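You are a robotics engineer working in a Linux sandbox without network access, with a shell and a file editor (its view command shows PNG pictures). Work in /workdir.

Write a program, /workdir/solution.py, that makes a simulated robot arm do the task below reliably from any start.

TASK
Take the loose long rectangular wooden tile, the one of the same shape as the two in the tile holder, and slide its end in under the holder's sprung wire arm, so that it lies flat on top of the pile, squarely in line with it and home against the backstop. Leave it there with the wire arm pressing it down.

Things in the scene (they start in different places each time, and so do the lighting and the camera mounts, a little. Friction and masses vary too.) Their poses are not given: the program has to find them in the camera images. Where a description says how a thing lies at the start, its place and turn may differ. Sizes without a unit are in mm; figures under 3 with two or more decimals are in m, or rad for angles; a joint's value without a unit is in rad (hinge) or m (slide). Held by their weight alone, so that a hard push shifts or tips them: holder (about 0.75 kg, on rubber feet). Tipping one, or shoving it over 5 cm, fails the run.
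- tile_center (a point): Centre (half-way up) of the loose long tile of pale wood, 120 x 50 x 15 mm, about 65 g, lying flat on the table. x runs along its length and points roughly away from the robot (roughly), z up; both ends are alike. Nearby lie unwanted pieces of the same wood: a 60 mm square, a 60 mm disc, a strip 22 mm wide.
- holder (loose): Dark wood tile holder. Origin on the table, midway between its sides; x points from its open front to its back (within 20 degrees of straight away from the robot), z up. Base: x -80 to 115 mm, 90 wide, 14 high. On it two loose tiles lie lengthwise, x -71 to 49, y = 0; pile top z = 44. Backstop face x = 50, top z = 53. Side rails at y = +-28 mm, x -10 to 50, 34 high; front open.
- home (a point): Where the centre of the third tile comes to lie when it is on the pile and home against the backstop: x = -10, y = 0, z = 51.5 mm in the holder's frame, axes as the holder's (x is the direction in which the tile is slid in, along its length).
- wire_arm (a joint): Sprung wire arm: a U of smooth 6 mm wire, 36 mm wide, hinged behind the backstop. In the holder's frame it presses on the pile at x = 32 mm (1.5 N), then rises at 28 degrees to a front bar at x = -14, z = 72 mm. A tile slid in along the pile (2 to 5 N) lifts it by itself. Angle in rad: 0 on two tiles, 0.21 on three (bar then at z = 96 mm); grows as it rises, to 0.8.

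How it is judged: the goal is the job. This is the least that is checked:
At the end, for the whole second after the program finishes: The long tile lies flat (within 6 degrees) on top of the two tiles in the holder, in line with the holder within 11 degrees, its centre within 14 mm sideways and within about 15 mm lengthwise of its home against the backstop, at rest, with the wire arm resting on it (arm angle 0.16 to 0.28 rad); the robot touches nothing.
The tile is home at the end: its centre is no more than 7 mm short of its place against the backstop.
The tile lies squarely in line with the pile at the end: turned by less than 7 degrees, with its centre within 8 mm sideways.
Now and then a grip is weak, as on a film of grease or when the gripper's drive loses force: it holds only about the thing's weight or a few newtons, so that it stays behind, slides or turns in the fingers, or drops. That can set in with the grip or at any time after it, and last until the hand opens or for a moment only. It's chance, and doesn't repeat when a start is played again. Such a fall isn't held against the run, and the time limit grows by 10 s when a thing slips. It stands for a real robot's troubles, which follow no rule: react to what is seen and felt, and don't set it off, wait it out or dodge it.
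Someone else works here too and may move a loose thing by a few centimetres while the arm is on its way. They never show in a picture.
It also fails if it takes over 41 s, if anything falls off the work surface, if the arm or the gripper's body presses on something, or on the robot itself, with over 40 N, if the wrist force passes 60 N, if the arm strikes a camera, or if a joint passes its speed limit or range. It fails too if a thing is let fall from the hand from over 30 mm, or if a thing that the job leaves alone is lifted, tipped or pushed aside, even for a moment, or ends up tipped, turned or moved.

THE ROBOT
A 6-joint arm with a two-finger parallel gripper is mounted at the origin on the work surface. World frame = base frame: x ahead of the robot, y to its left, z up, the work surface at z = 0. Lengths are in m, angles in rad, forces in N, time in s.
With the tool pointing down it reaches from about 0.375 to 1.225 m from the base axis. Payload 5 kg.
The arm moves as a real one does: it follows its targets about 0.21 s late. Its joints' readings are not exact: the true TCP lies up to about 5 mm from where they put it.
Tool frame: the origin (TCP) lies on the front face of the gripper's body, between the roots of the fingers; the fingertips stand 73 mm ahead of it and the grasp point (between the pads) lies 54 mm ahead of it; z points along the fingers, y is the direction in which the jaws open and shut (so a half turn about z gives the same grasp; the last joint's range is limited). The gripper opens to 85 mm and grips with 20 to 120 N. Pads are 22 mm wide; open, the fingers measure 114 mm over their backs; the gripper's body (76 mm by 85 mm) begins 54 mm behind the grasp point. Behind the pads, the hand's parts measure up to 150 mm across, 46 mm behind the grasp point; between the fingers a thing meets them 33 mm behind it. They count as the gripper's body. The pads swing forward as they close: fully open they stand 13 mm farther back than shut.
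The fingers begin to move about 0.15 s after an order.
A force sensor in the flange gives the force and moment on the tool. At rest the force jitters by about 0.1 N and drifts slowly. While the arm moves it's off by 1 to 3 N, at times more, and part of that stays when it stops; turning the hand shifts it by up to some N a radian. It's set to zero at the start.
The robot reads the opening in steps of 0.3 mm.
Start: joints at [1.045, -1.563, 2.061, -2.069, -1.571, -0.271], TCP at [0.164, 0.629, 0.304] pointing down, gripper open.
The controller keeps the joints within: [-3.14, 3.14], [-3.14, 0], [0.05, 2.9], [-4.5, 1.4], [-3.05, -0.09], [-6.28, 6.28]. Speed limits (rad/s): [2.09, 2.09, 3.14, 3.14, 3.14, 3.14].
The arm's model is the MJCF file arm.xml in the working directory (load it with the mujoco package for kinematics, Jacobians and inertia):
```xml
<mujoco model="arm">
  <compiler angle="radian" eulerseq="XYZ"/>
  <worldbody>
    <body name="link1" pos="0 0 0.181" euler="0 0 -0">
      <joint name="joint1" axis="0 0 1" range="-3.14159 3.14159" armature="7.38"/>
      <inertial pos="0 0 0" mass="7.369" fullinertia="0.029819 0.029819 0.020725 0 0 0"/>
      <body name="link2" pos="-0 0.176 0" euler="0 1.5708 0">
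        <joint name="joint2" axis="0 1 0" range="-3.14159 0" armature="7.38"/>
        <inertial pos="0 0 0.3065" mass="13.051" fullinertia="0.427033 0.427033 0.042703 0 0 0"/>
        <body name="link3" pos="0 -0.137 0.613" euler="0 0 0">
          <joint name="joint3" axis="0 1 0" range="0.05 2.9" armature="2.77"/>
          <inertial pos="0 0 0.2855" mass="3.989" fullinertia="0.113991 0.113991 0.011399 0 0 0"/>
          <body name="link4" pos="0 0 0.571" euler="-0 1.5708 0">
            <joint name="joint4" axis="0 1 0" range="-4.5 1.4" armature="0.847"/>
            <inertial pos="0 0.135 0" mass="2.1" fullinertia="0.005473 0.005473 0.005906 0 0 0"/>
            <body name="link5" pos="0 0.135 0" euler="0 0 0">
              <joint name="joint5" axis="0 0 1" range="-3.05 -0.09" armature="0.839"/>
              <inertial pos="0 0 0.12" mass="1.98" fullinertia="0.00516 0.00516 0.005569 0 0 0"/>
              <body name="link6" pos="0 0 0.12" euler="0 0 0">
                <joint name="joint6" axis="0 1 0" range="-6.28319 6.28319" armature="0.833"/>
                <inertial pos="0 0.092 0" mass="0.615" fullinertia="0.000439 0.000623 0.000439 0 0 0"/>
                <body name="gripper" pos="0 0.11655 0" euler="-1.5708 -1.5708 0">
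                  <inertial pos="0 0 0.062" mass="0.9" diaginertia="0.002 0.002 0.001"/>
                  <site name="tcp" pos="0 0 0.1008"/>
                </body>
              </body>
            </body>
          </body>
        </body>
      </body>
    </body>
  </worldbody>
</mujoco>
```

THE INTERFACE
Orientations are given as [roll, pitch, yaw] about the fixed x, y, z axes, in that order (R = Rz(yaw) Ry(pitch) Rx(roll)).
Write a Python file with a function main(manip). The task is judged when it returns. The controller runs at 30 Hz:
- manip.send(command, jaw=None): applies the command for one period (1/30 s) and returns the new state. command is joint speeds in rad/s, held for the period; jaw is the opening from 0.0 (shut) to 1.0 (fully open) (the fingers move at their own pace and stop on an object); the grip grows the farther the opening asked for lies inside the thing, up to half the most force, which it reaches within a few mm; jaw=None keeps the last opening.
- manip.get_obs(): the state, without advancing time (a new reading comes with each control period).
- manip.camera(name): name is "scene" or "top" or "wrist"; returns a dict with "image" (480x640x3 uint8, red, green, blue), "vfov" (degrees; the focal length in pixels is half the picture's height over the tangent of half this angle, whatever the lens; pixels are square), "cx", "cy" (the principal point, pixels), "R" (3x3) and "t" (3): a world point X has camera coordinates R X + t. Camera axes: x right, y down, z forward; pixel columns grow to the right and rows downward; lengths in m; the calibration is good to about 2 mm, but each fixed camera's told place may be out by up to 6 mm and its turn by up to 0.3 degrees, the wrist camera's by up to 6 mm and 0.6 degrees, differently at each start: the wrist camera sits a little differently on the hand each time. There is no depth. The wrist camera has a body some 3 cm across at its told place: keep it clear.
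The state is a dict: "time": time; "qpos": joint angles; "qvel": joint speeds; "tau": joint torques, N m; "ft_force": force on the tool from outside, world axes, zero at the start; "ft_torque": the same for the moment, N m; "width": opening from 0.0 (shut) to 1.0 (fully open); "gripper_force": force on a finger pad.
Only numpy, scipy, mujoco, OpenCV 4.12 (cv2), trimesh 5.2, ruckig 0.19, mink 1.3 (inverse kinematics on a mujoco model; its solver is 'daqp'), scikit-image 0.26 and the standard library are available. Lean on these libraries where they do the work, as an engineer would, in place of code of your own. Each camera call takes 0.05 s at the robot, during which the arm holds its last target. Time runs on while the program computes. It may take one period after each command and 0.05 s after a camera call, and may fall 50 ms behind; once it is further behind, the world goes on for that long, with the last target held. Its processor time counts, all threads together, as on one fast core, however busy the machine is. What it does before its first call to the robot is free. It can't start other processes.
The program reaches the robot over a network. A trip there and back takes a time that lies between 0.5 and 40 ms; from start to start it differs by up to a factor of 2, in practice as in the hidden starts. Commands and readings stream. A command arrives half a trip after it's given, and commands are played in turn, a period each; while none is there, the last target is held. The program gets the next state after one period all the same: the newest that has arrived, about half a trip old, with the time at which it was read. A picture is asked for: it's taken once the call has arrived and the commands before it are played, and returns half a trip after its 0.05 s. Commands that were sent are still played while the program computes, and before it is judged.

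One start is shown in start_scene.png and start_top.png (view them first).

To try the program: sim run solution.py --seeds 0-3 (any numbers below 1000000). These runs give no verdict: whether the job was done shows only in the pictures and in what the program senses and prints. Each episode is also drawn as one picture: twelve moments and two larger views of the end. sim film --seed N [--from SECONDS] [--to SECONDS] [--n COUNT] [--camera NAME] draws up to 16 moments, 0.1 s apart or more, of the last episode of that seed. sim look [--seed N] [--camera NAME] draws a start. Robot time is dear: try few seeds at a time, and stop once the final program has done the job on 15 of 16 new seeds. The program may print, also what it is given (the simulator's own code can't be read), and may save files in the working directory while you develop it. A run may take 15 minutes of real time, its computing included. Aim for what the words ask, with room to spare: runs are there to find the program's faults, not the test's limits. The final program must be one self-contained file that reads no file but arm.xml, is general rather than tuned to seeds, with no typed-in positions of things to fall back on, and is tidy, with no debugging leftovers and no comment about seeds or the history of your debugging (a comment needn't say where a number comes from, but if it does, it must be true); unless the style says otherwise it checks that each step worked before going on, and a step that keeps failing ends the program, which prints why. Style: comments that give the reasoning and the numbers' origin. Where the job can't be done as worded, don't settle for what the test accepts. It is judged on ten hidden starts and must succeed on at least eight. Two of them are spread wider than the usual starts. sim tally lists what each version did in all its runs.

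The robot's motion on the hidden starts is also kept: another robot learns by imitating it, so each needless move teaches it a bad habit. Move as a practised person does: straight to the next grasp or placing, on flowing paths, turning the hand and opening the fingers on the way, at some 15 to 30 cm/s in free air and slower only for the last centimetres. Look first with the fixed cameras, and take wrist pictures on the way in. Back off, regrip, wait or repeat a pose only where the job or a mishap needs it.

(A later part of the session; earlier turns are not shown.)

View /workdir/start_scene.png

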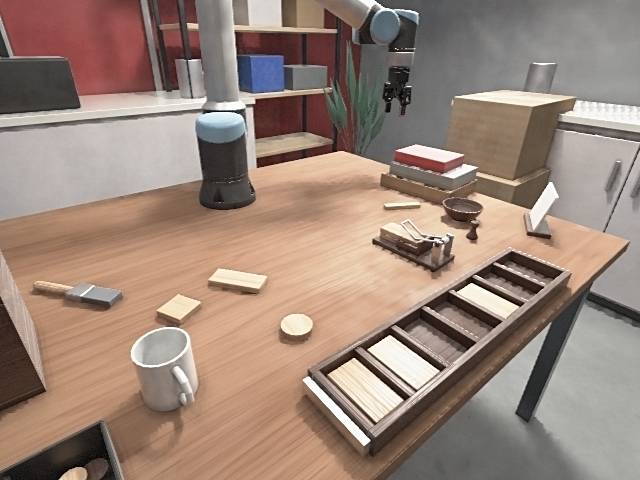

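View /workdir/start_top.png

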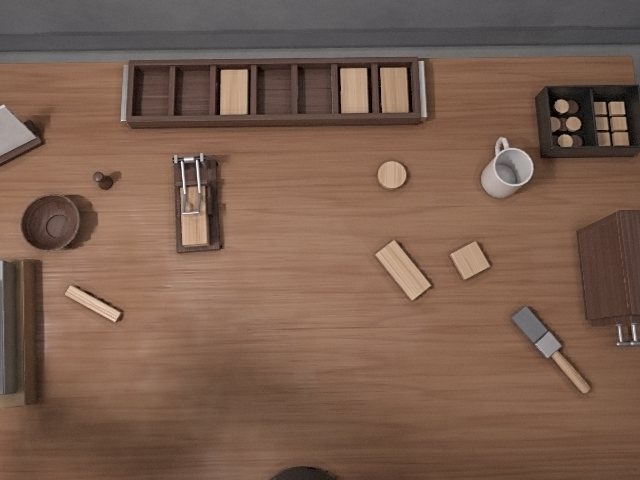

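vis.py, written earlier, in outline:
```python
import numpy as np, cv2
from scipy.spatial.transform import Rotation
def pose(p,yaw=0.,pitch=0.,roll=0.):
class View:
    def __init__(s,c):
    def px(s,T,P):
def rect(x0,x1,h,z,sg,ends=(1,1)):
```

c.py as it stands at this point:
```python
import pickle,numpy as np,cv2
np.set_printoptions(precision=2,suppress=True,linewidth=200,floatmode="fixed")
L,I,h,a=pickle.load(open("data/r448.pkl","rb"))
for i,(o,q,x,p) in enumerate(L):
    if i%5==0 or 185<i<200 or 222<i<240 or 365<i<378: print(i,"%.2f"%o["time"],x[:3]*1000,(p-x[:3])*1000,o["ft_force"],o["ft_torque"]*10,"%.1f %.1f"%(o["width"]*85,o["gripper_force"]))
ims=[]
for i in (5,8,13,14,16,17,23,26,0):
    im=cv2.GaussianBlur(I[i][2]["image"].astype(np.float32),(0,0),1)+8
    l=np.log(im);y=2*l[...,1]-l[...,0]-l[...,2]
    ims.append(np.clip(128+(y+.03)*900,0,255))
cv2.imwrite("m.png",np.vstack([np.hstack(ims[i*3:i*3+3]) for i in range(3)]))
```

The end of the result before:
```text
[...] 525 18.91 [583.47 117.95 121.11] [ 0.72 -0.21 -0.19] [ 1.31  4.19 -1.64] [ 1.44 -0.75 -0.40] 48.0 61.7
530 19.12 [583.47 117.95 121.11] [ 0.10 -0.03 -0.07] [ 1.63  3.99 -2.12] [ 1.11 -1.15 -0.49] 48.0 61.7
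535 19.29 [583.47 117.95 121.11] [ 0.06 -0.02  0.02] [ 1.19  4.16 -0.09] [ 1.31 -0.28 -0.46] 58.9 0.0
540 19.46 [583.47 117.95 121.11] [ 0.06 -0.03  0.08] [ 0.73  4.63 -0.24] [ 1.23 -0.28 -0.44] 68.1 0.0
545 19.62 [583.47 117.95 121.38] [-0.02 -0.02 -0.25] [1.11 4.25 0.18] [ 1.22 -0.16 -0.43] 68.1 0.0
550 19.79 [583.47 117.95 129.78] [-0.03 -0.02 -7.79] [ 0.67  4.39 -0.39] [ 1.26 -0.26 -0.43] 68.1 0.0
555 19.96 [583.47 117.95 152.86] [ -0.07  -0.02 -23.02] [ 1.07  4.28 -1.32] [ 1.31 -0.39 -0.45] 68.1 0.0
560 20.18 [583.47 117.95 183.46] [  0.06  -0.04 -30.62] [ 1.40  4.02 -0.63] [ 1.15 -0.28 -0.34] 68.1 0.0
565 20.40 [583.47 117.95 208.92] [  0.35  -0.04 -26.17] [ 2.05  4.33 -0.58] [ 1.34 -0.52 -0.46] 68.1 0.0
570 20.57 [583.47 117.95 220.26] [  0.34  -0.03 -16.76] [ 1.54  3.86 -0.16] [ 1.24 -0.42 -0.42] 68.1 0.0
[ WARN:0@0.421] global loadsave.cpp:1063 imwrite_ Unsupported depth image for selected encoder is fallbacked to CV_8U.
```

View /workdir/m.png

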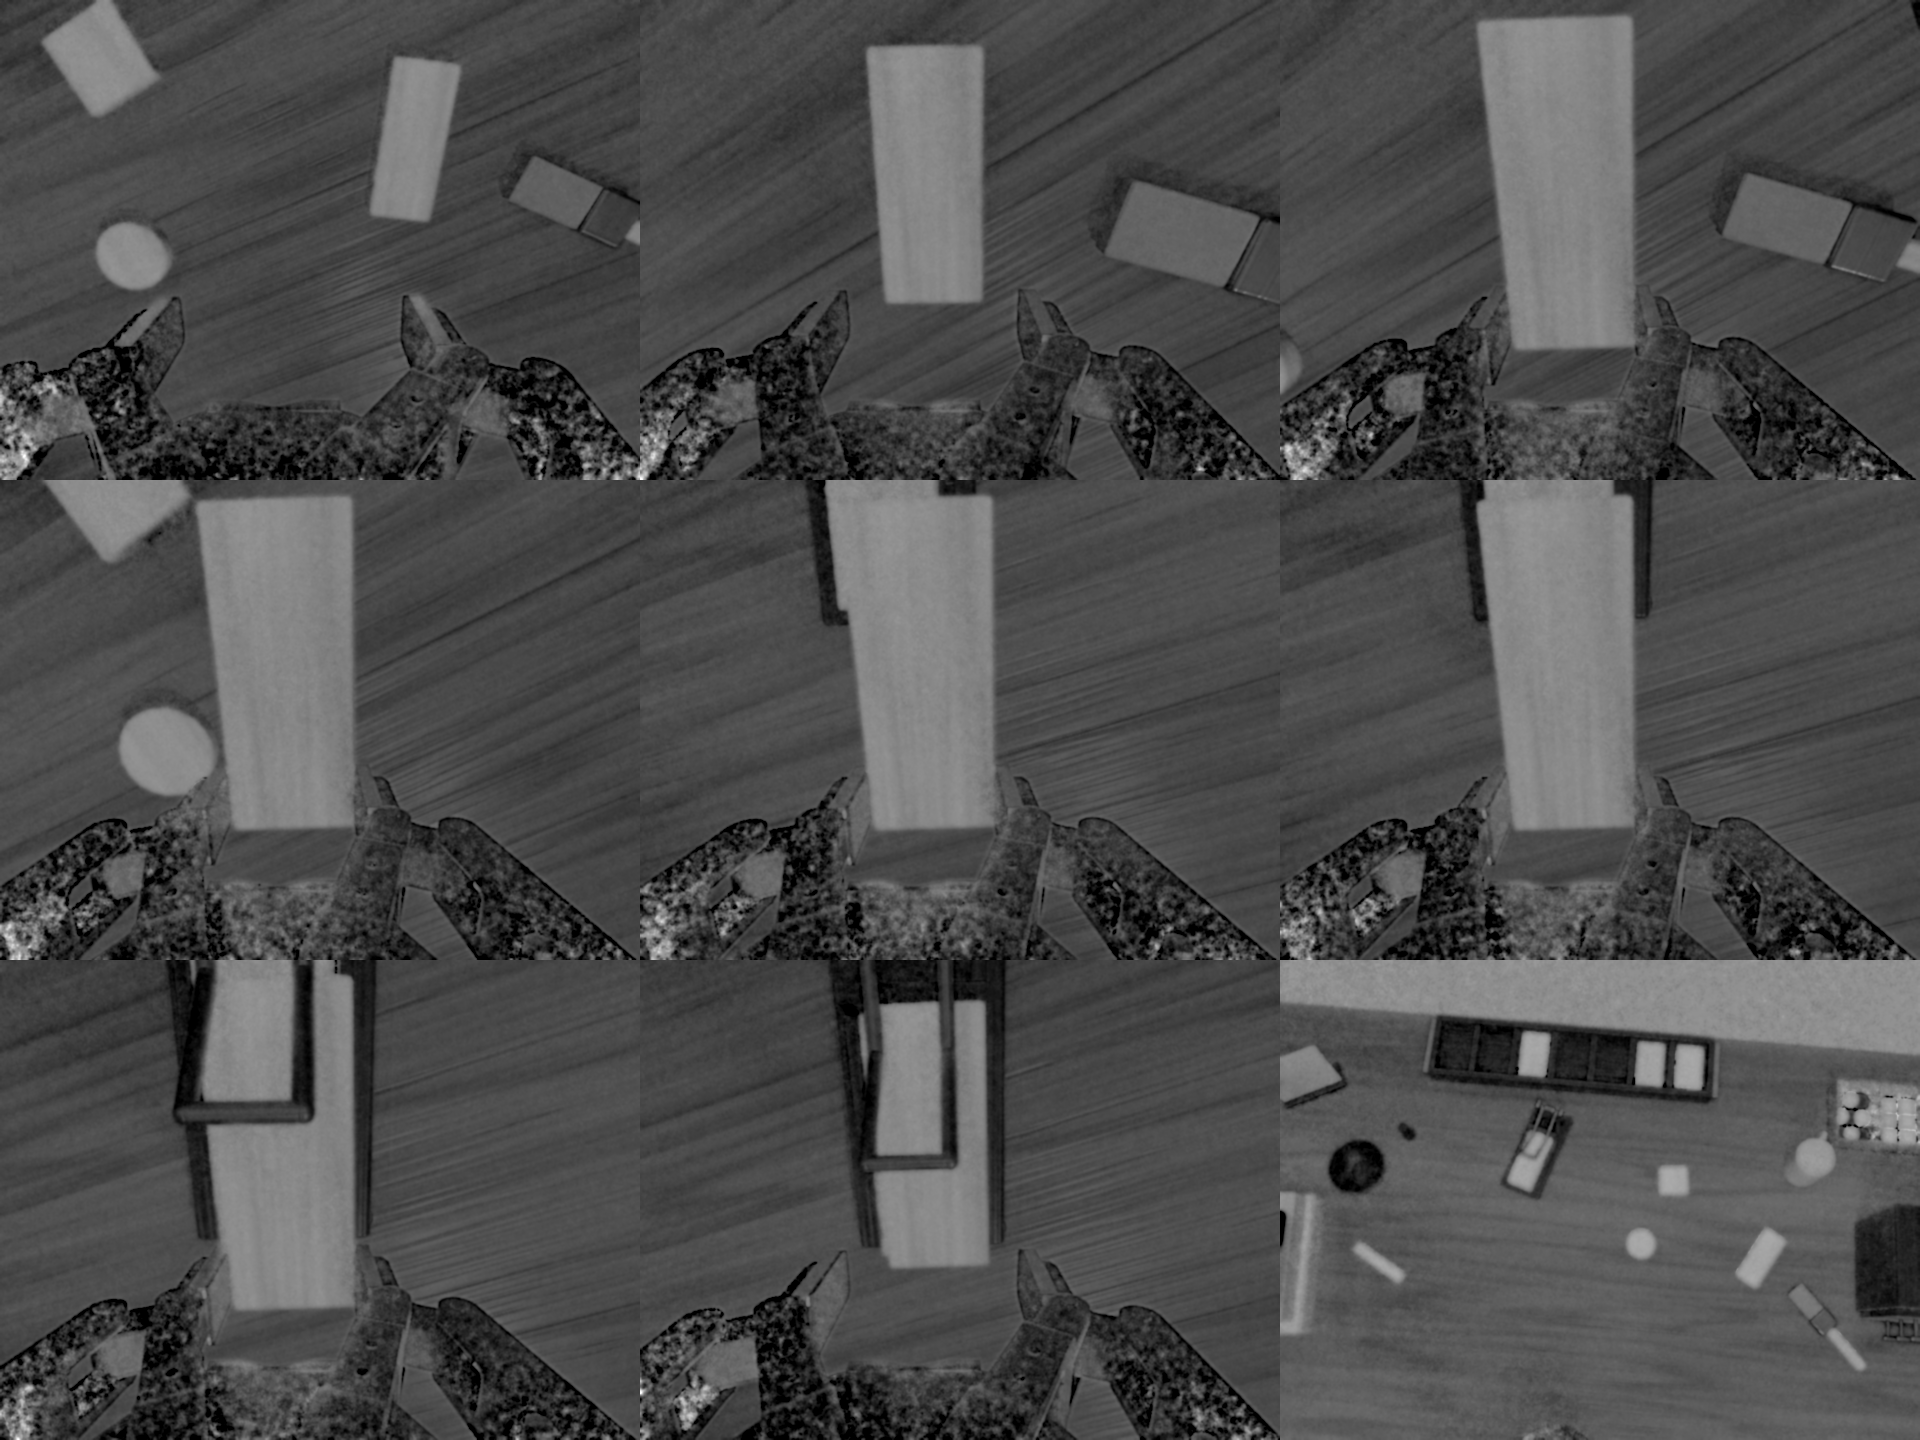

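```bash
cd /workdir; cat > c.py <<'E'
import pickle,glob,numpy as np,cv2
from vis import *
P=[pickle.load(open(f,"rb")) for f in sorted(glob.glob("data/p*.pkl"))]
ims=[]
for d in P:
    l=np.log(d["top"]["image"].astype(np.float32)+8);y=cv2.GaussianBlur(2*l[...,1]-l[...,0]-l[...,2],(0,0),1)
    m=np.median(y[150:]);print(m,np.median(y))
    ims.append(np.clip(100+(y-m)*1200,0,255)[100:380].astype(np.uint8))
cv2.imwrite("m.png",np.vstack([np.hstack(ims[i*2:i*2+2]) for i in range(5)]))
ims=[]
for d in P[:4]:
    c=d["wrist"];v=View(c)
    im=cv2.resize(c["image"][:,:,::-1],None,fx=3,fy=3,interpolation=cv2.INTER_CUBIC)
    im=(255*(im/255.)**.6).astype(np.uint8)
    import mujoco
    M=mujoco.MjModel.from_xml_path("arm.xml");D=mujoco.MjData(M);D.qpos[:]=d["obs"]["qpos"];mujoco.mj_kinematics(M,D)
    T=np.eye(4);T[:3,:3]=D.site_xmat[0].reshape(3,3);T[:3,3]=D.site_xpos[0]
    for s in(1,-1):
        u=v.px(T,np.array([[.011,s*.0425,.0225],[.011,s*.0425,.06],[-.011,s*.0425,.06],[-.011,s*.0425,.0225]]))
        cv2.polylines(im,[np.int32(u*3+1)],False,(0,255,0),1)
    ims.append(im[870:1380,200:1500])
cv2.imwrite("m2.png",np.vstack(ims))
E
python c.py
```

View /workdir/m.png

View /workdir/m2.png

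```text
-0.09148684 -0.08895941
-0.05617217 -0.055785306
-0.055844963 -0.054137036
-0.07810779 -0.07671799
-0.055288624 -0.05416948
-0.04077177 -0.04179252
-0.07151316 -0.07091768
-0.088749506 -0.08781589
-0.06532067 -0.06750129
-0.06578376 -0.062451854
```

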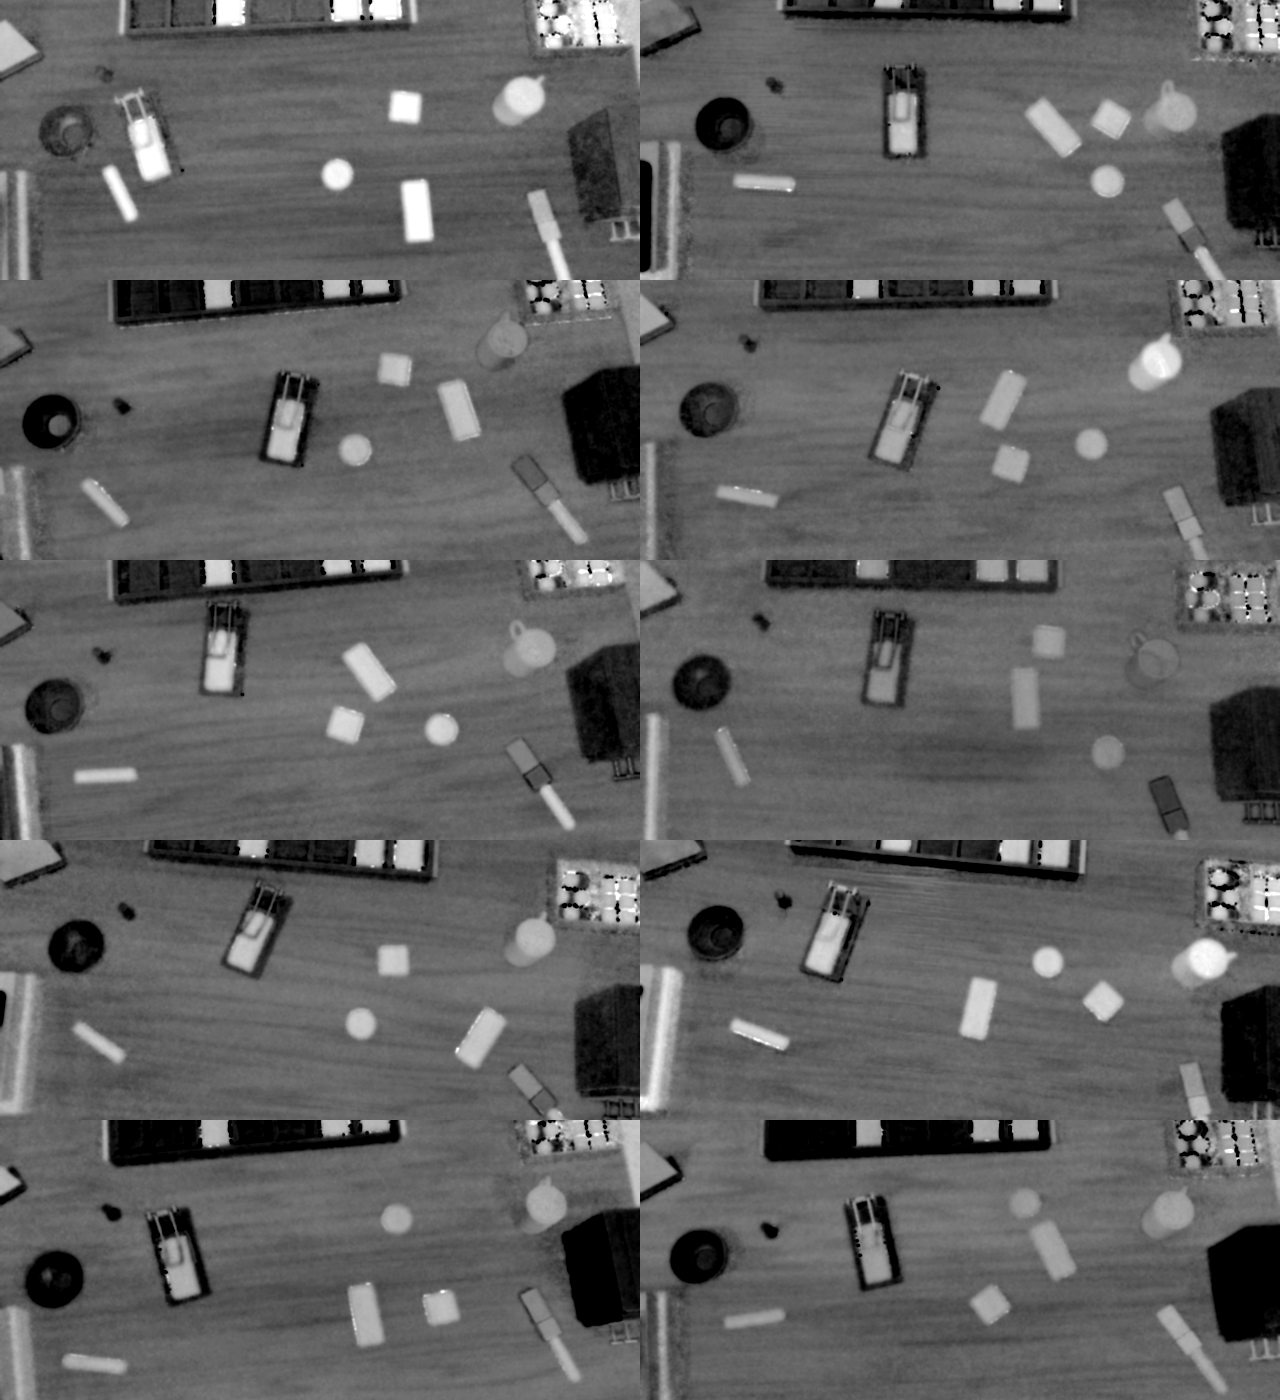

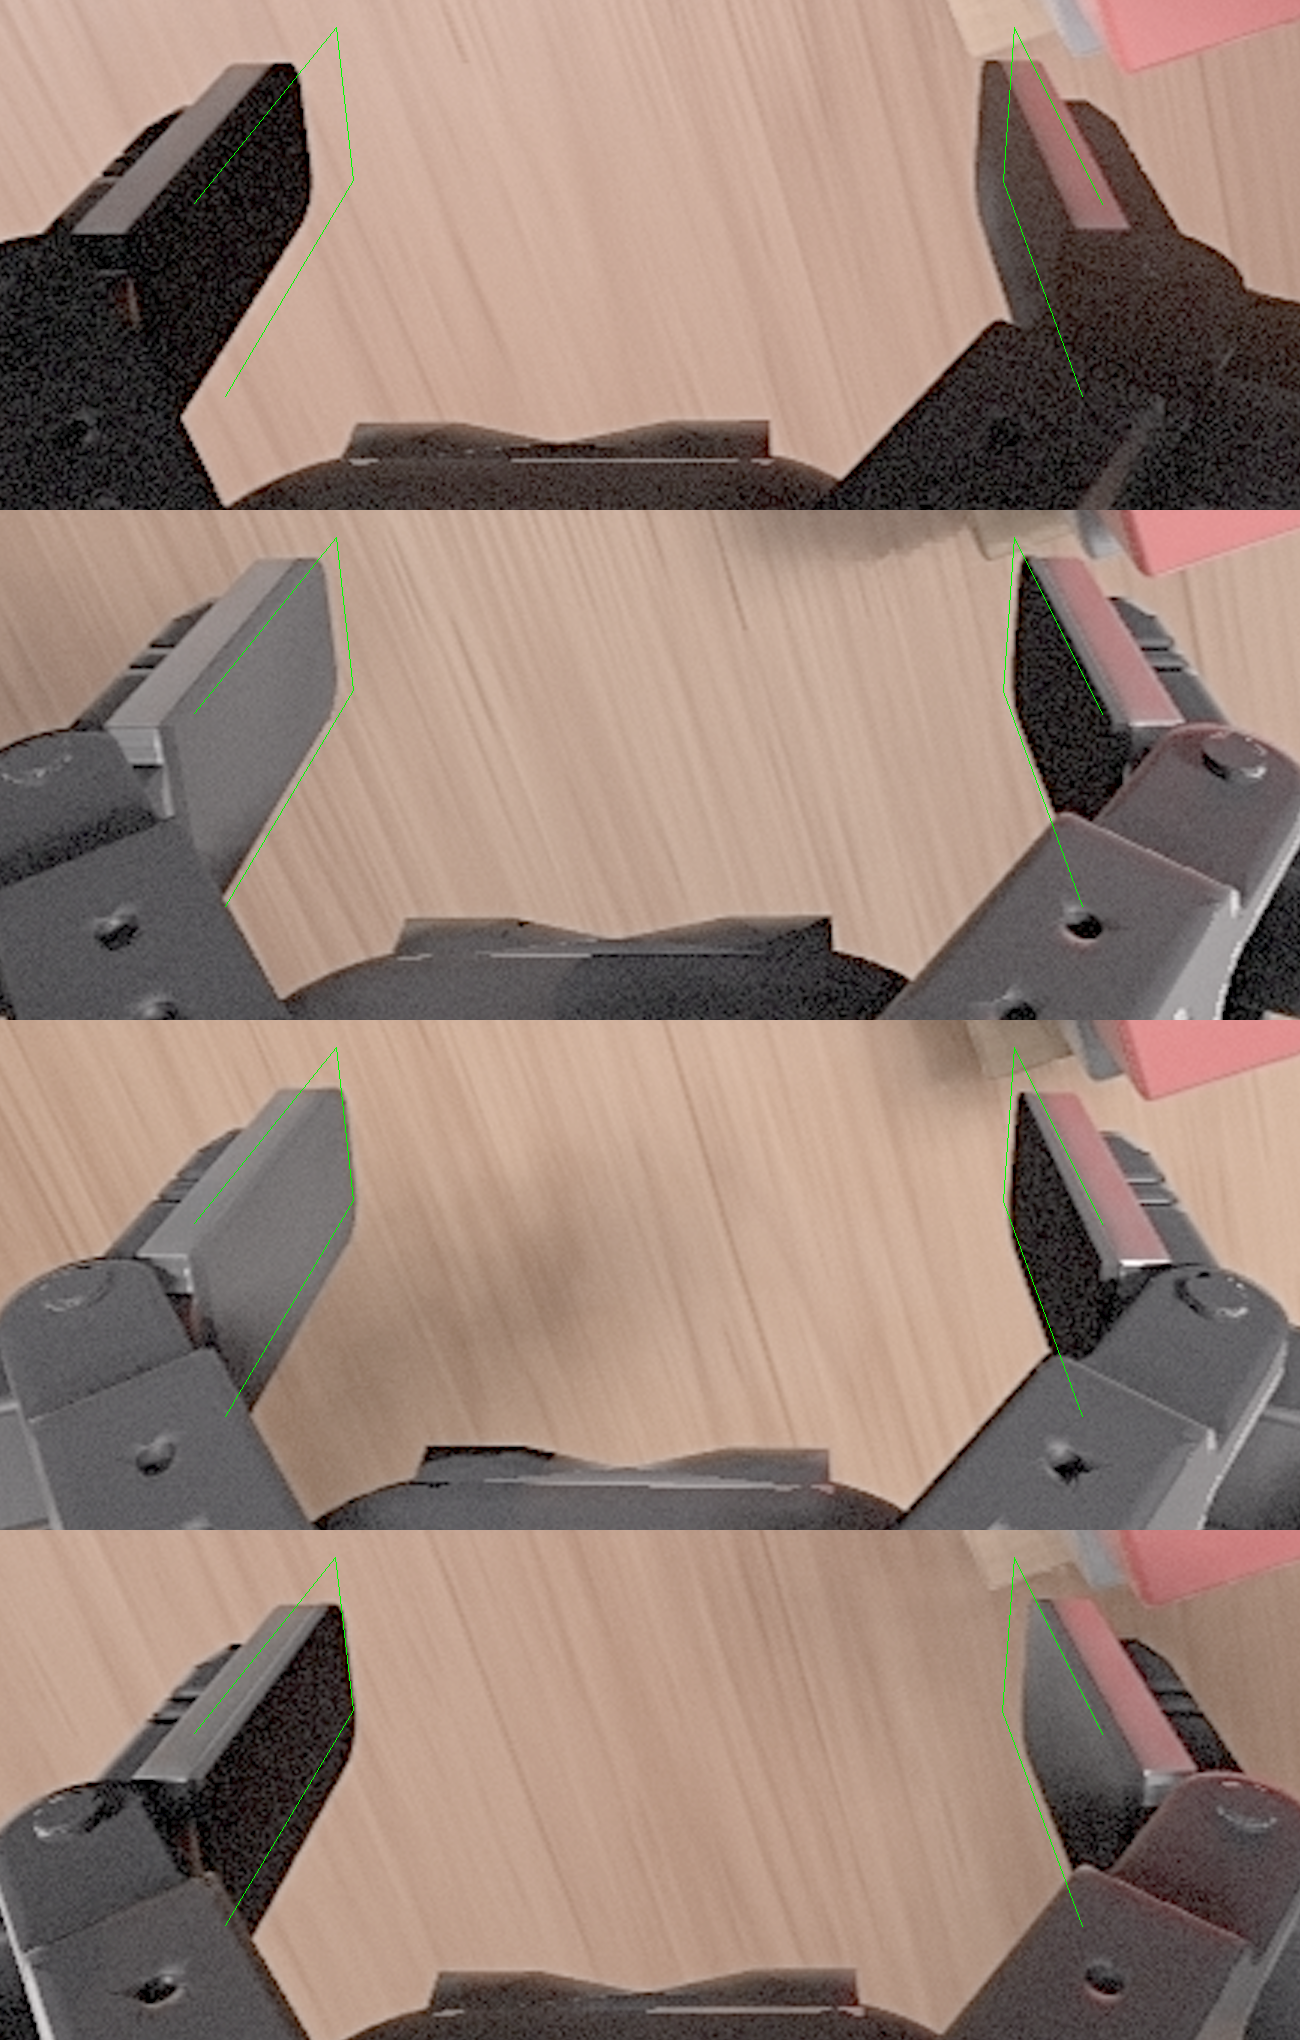

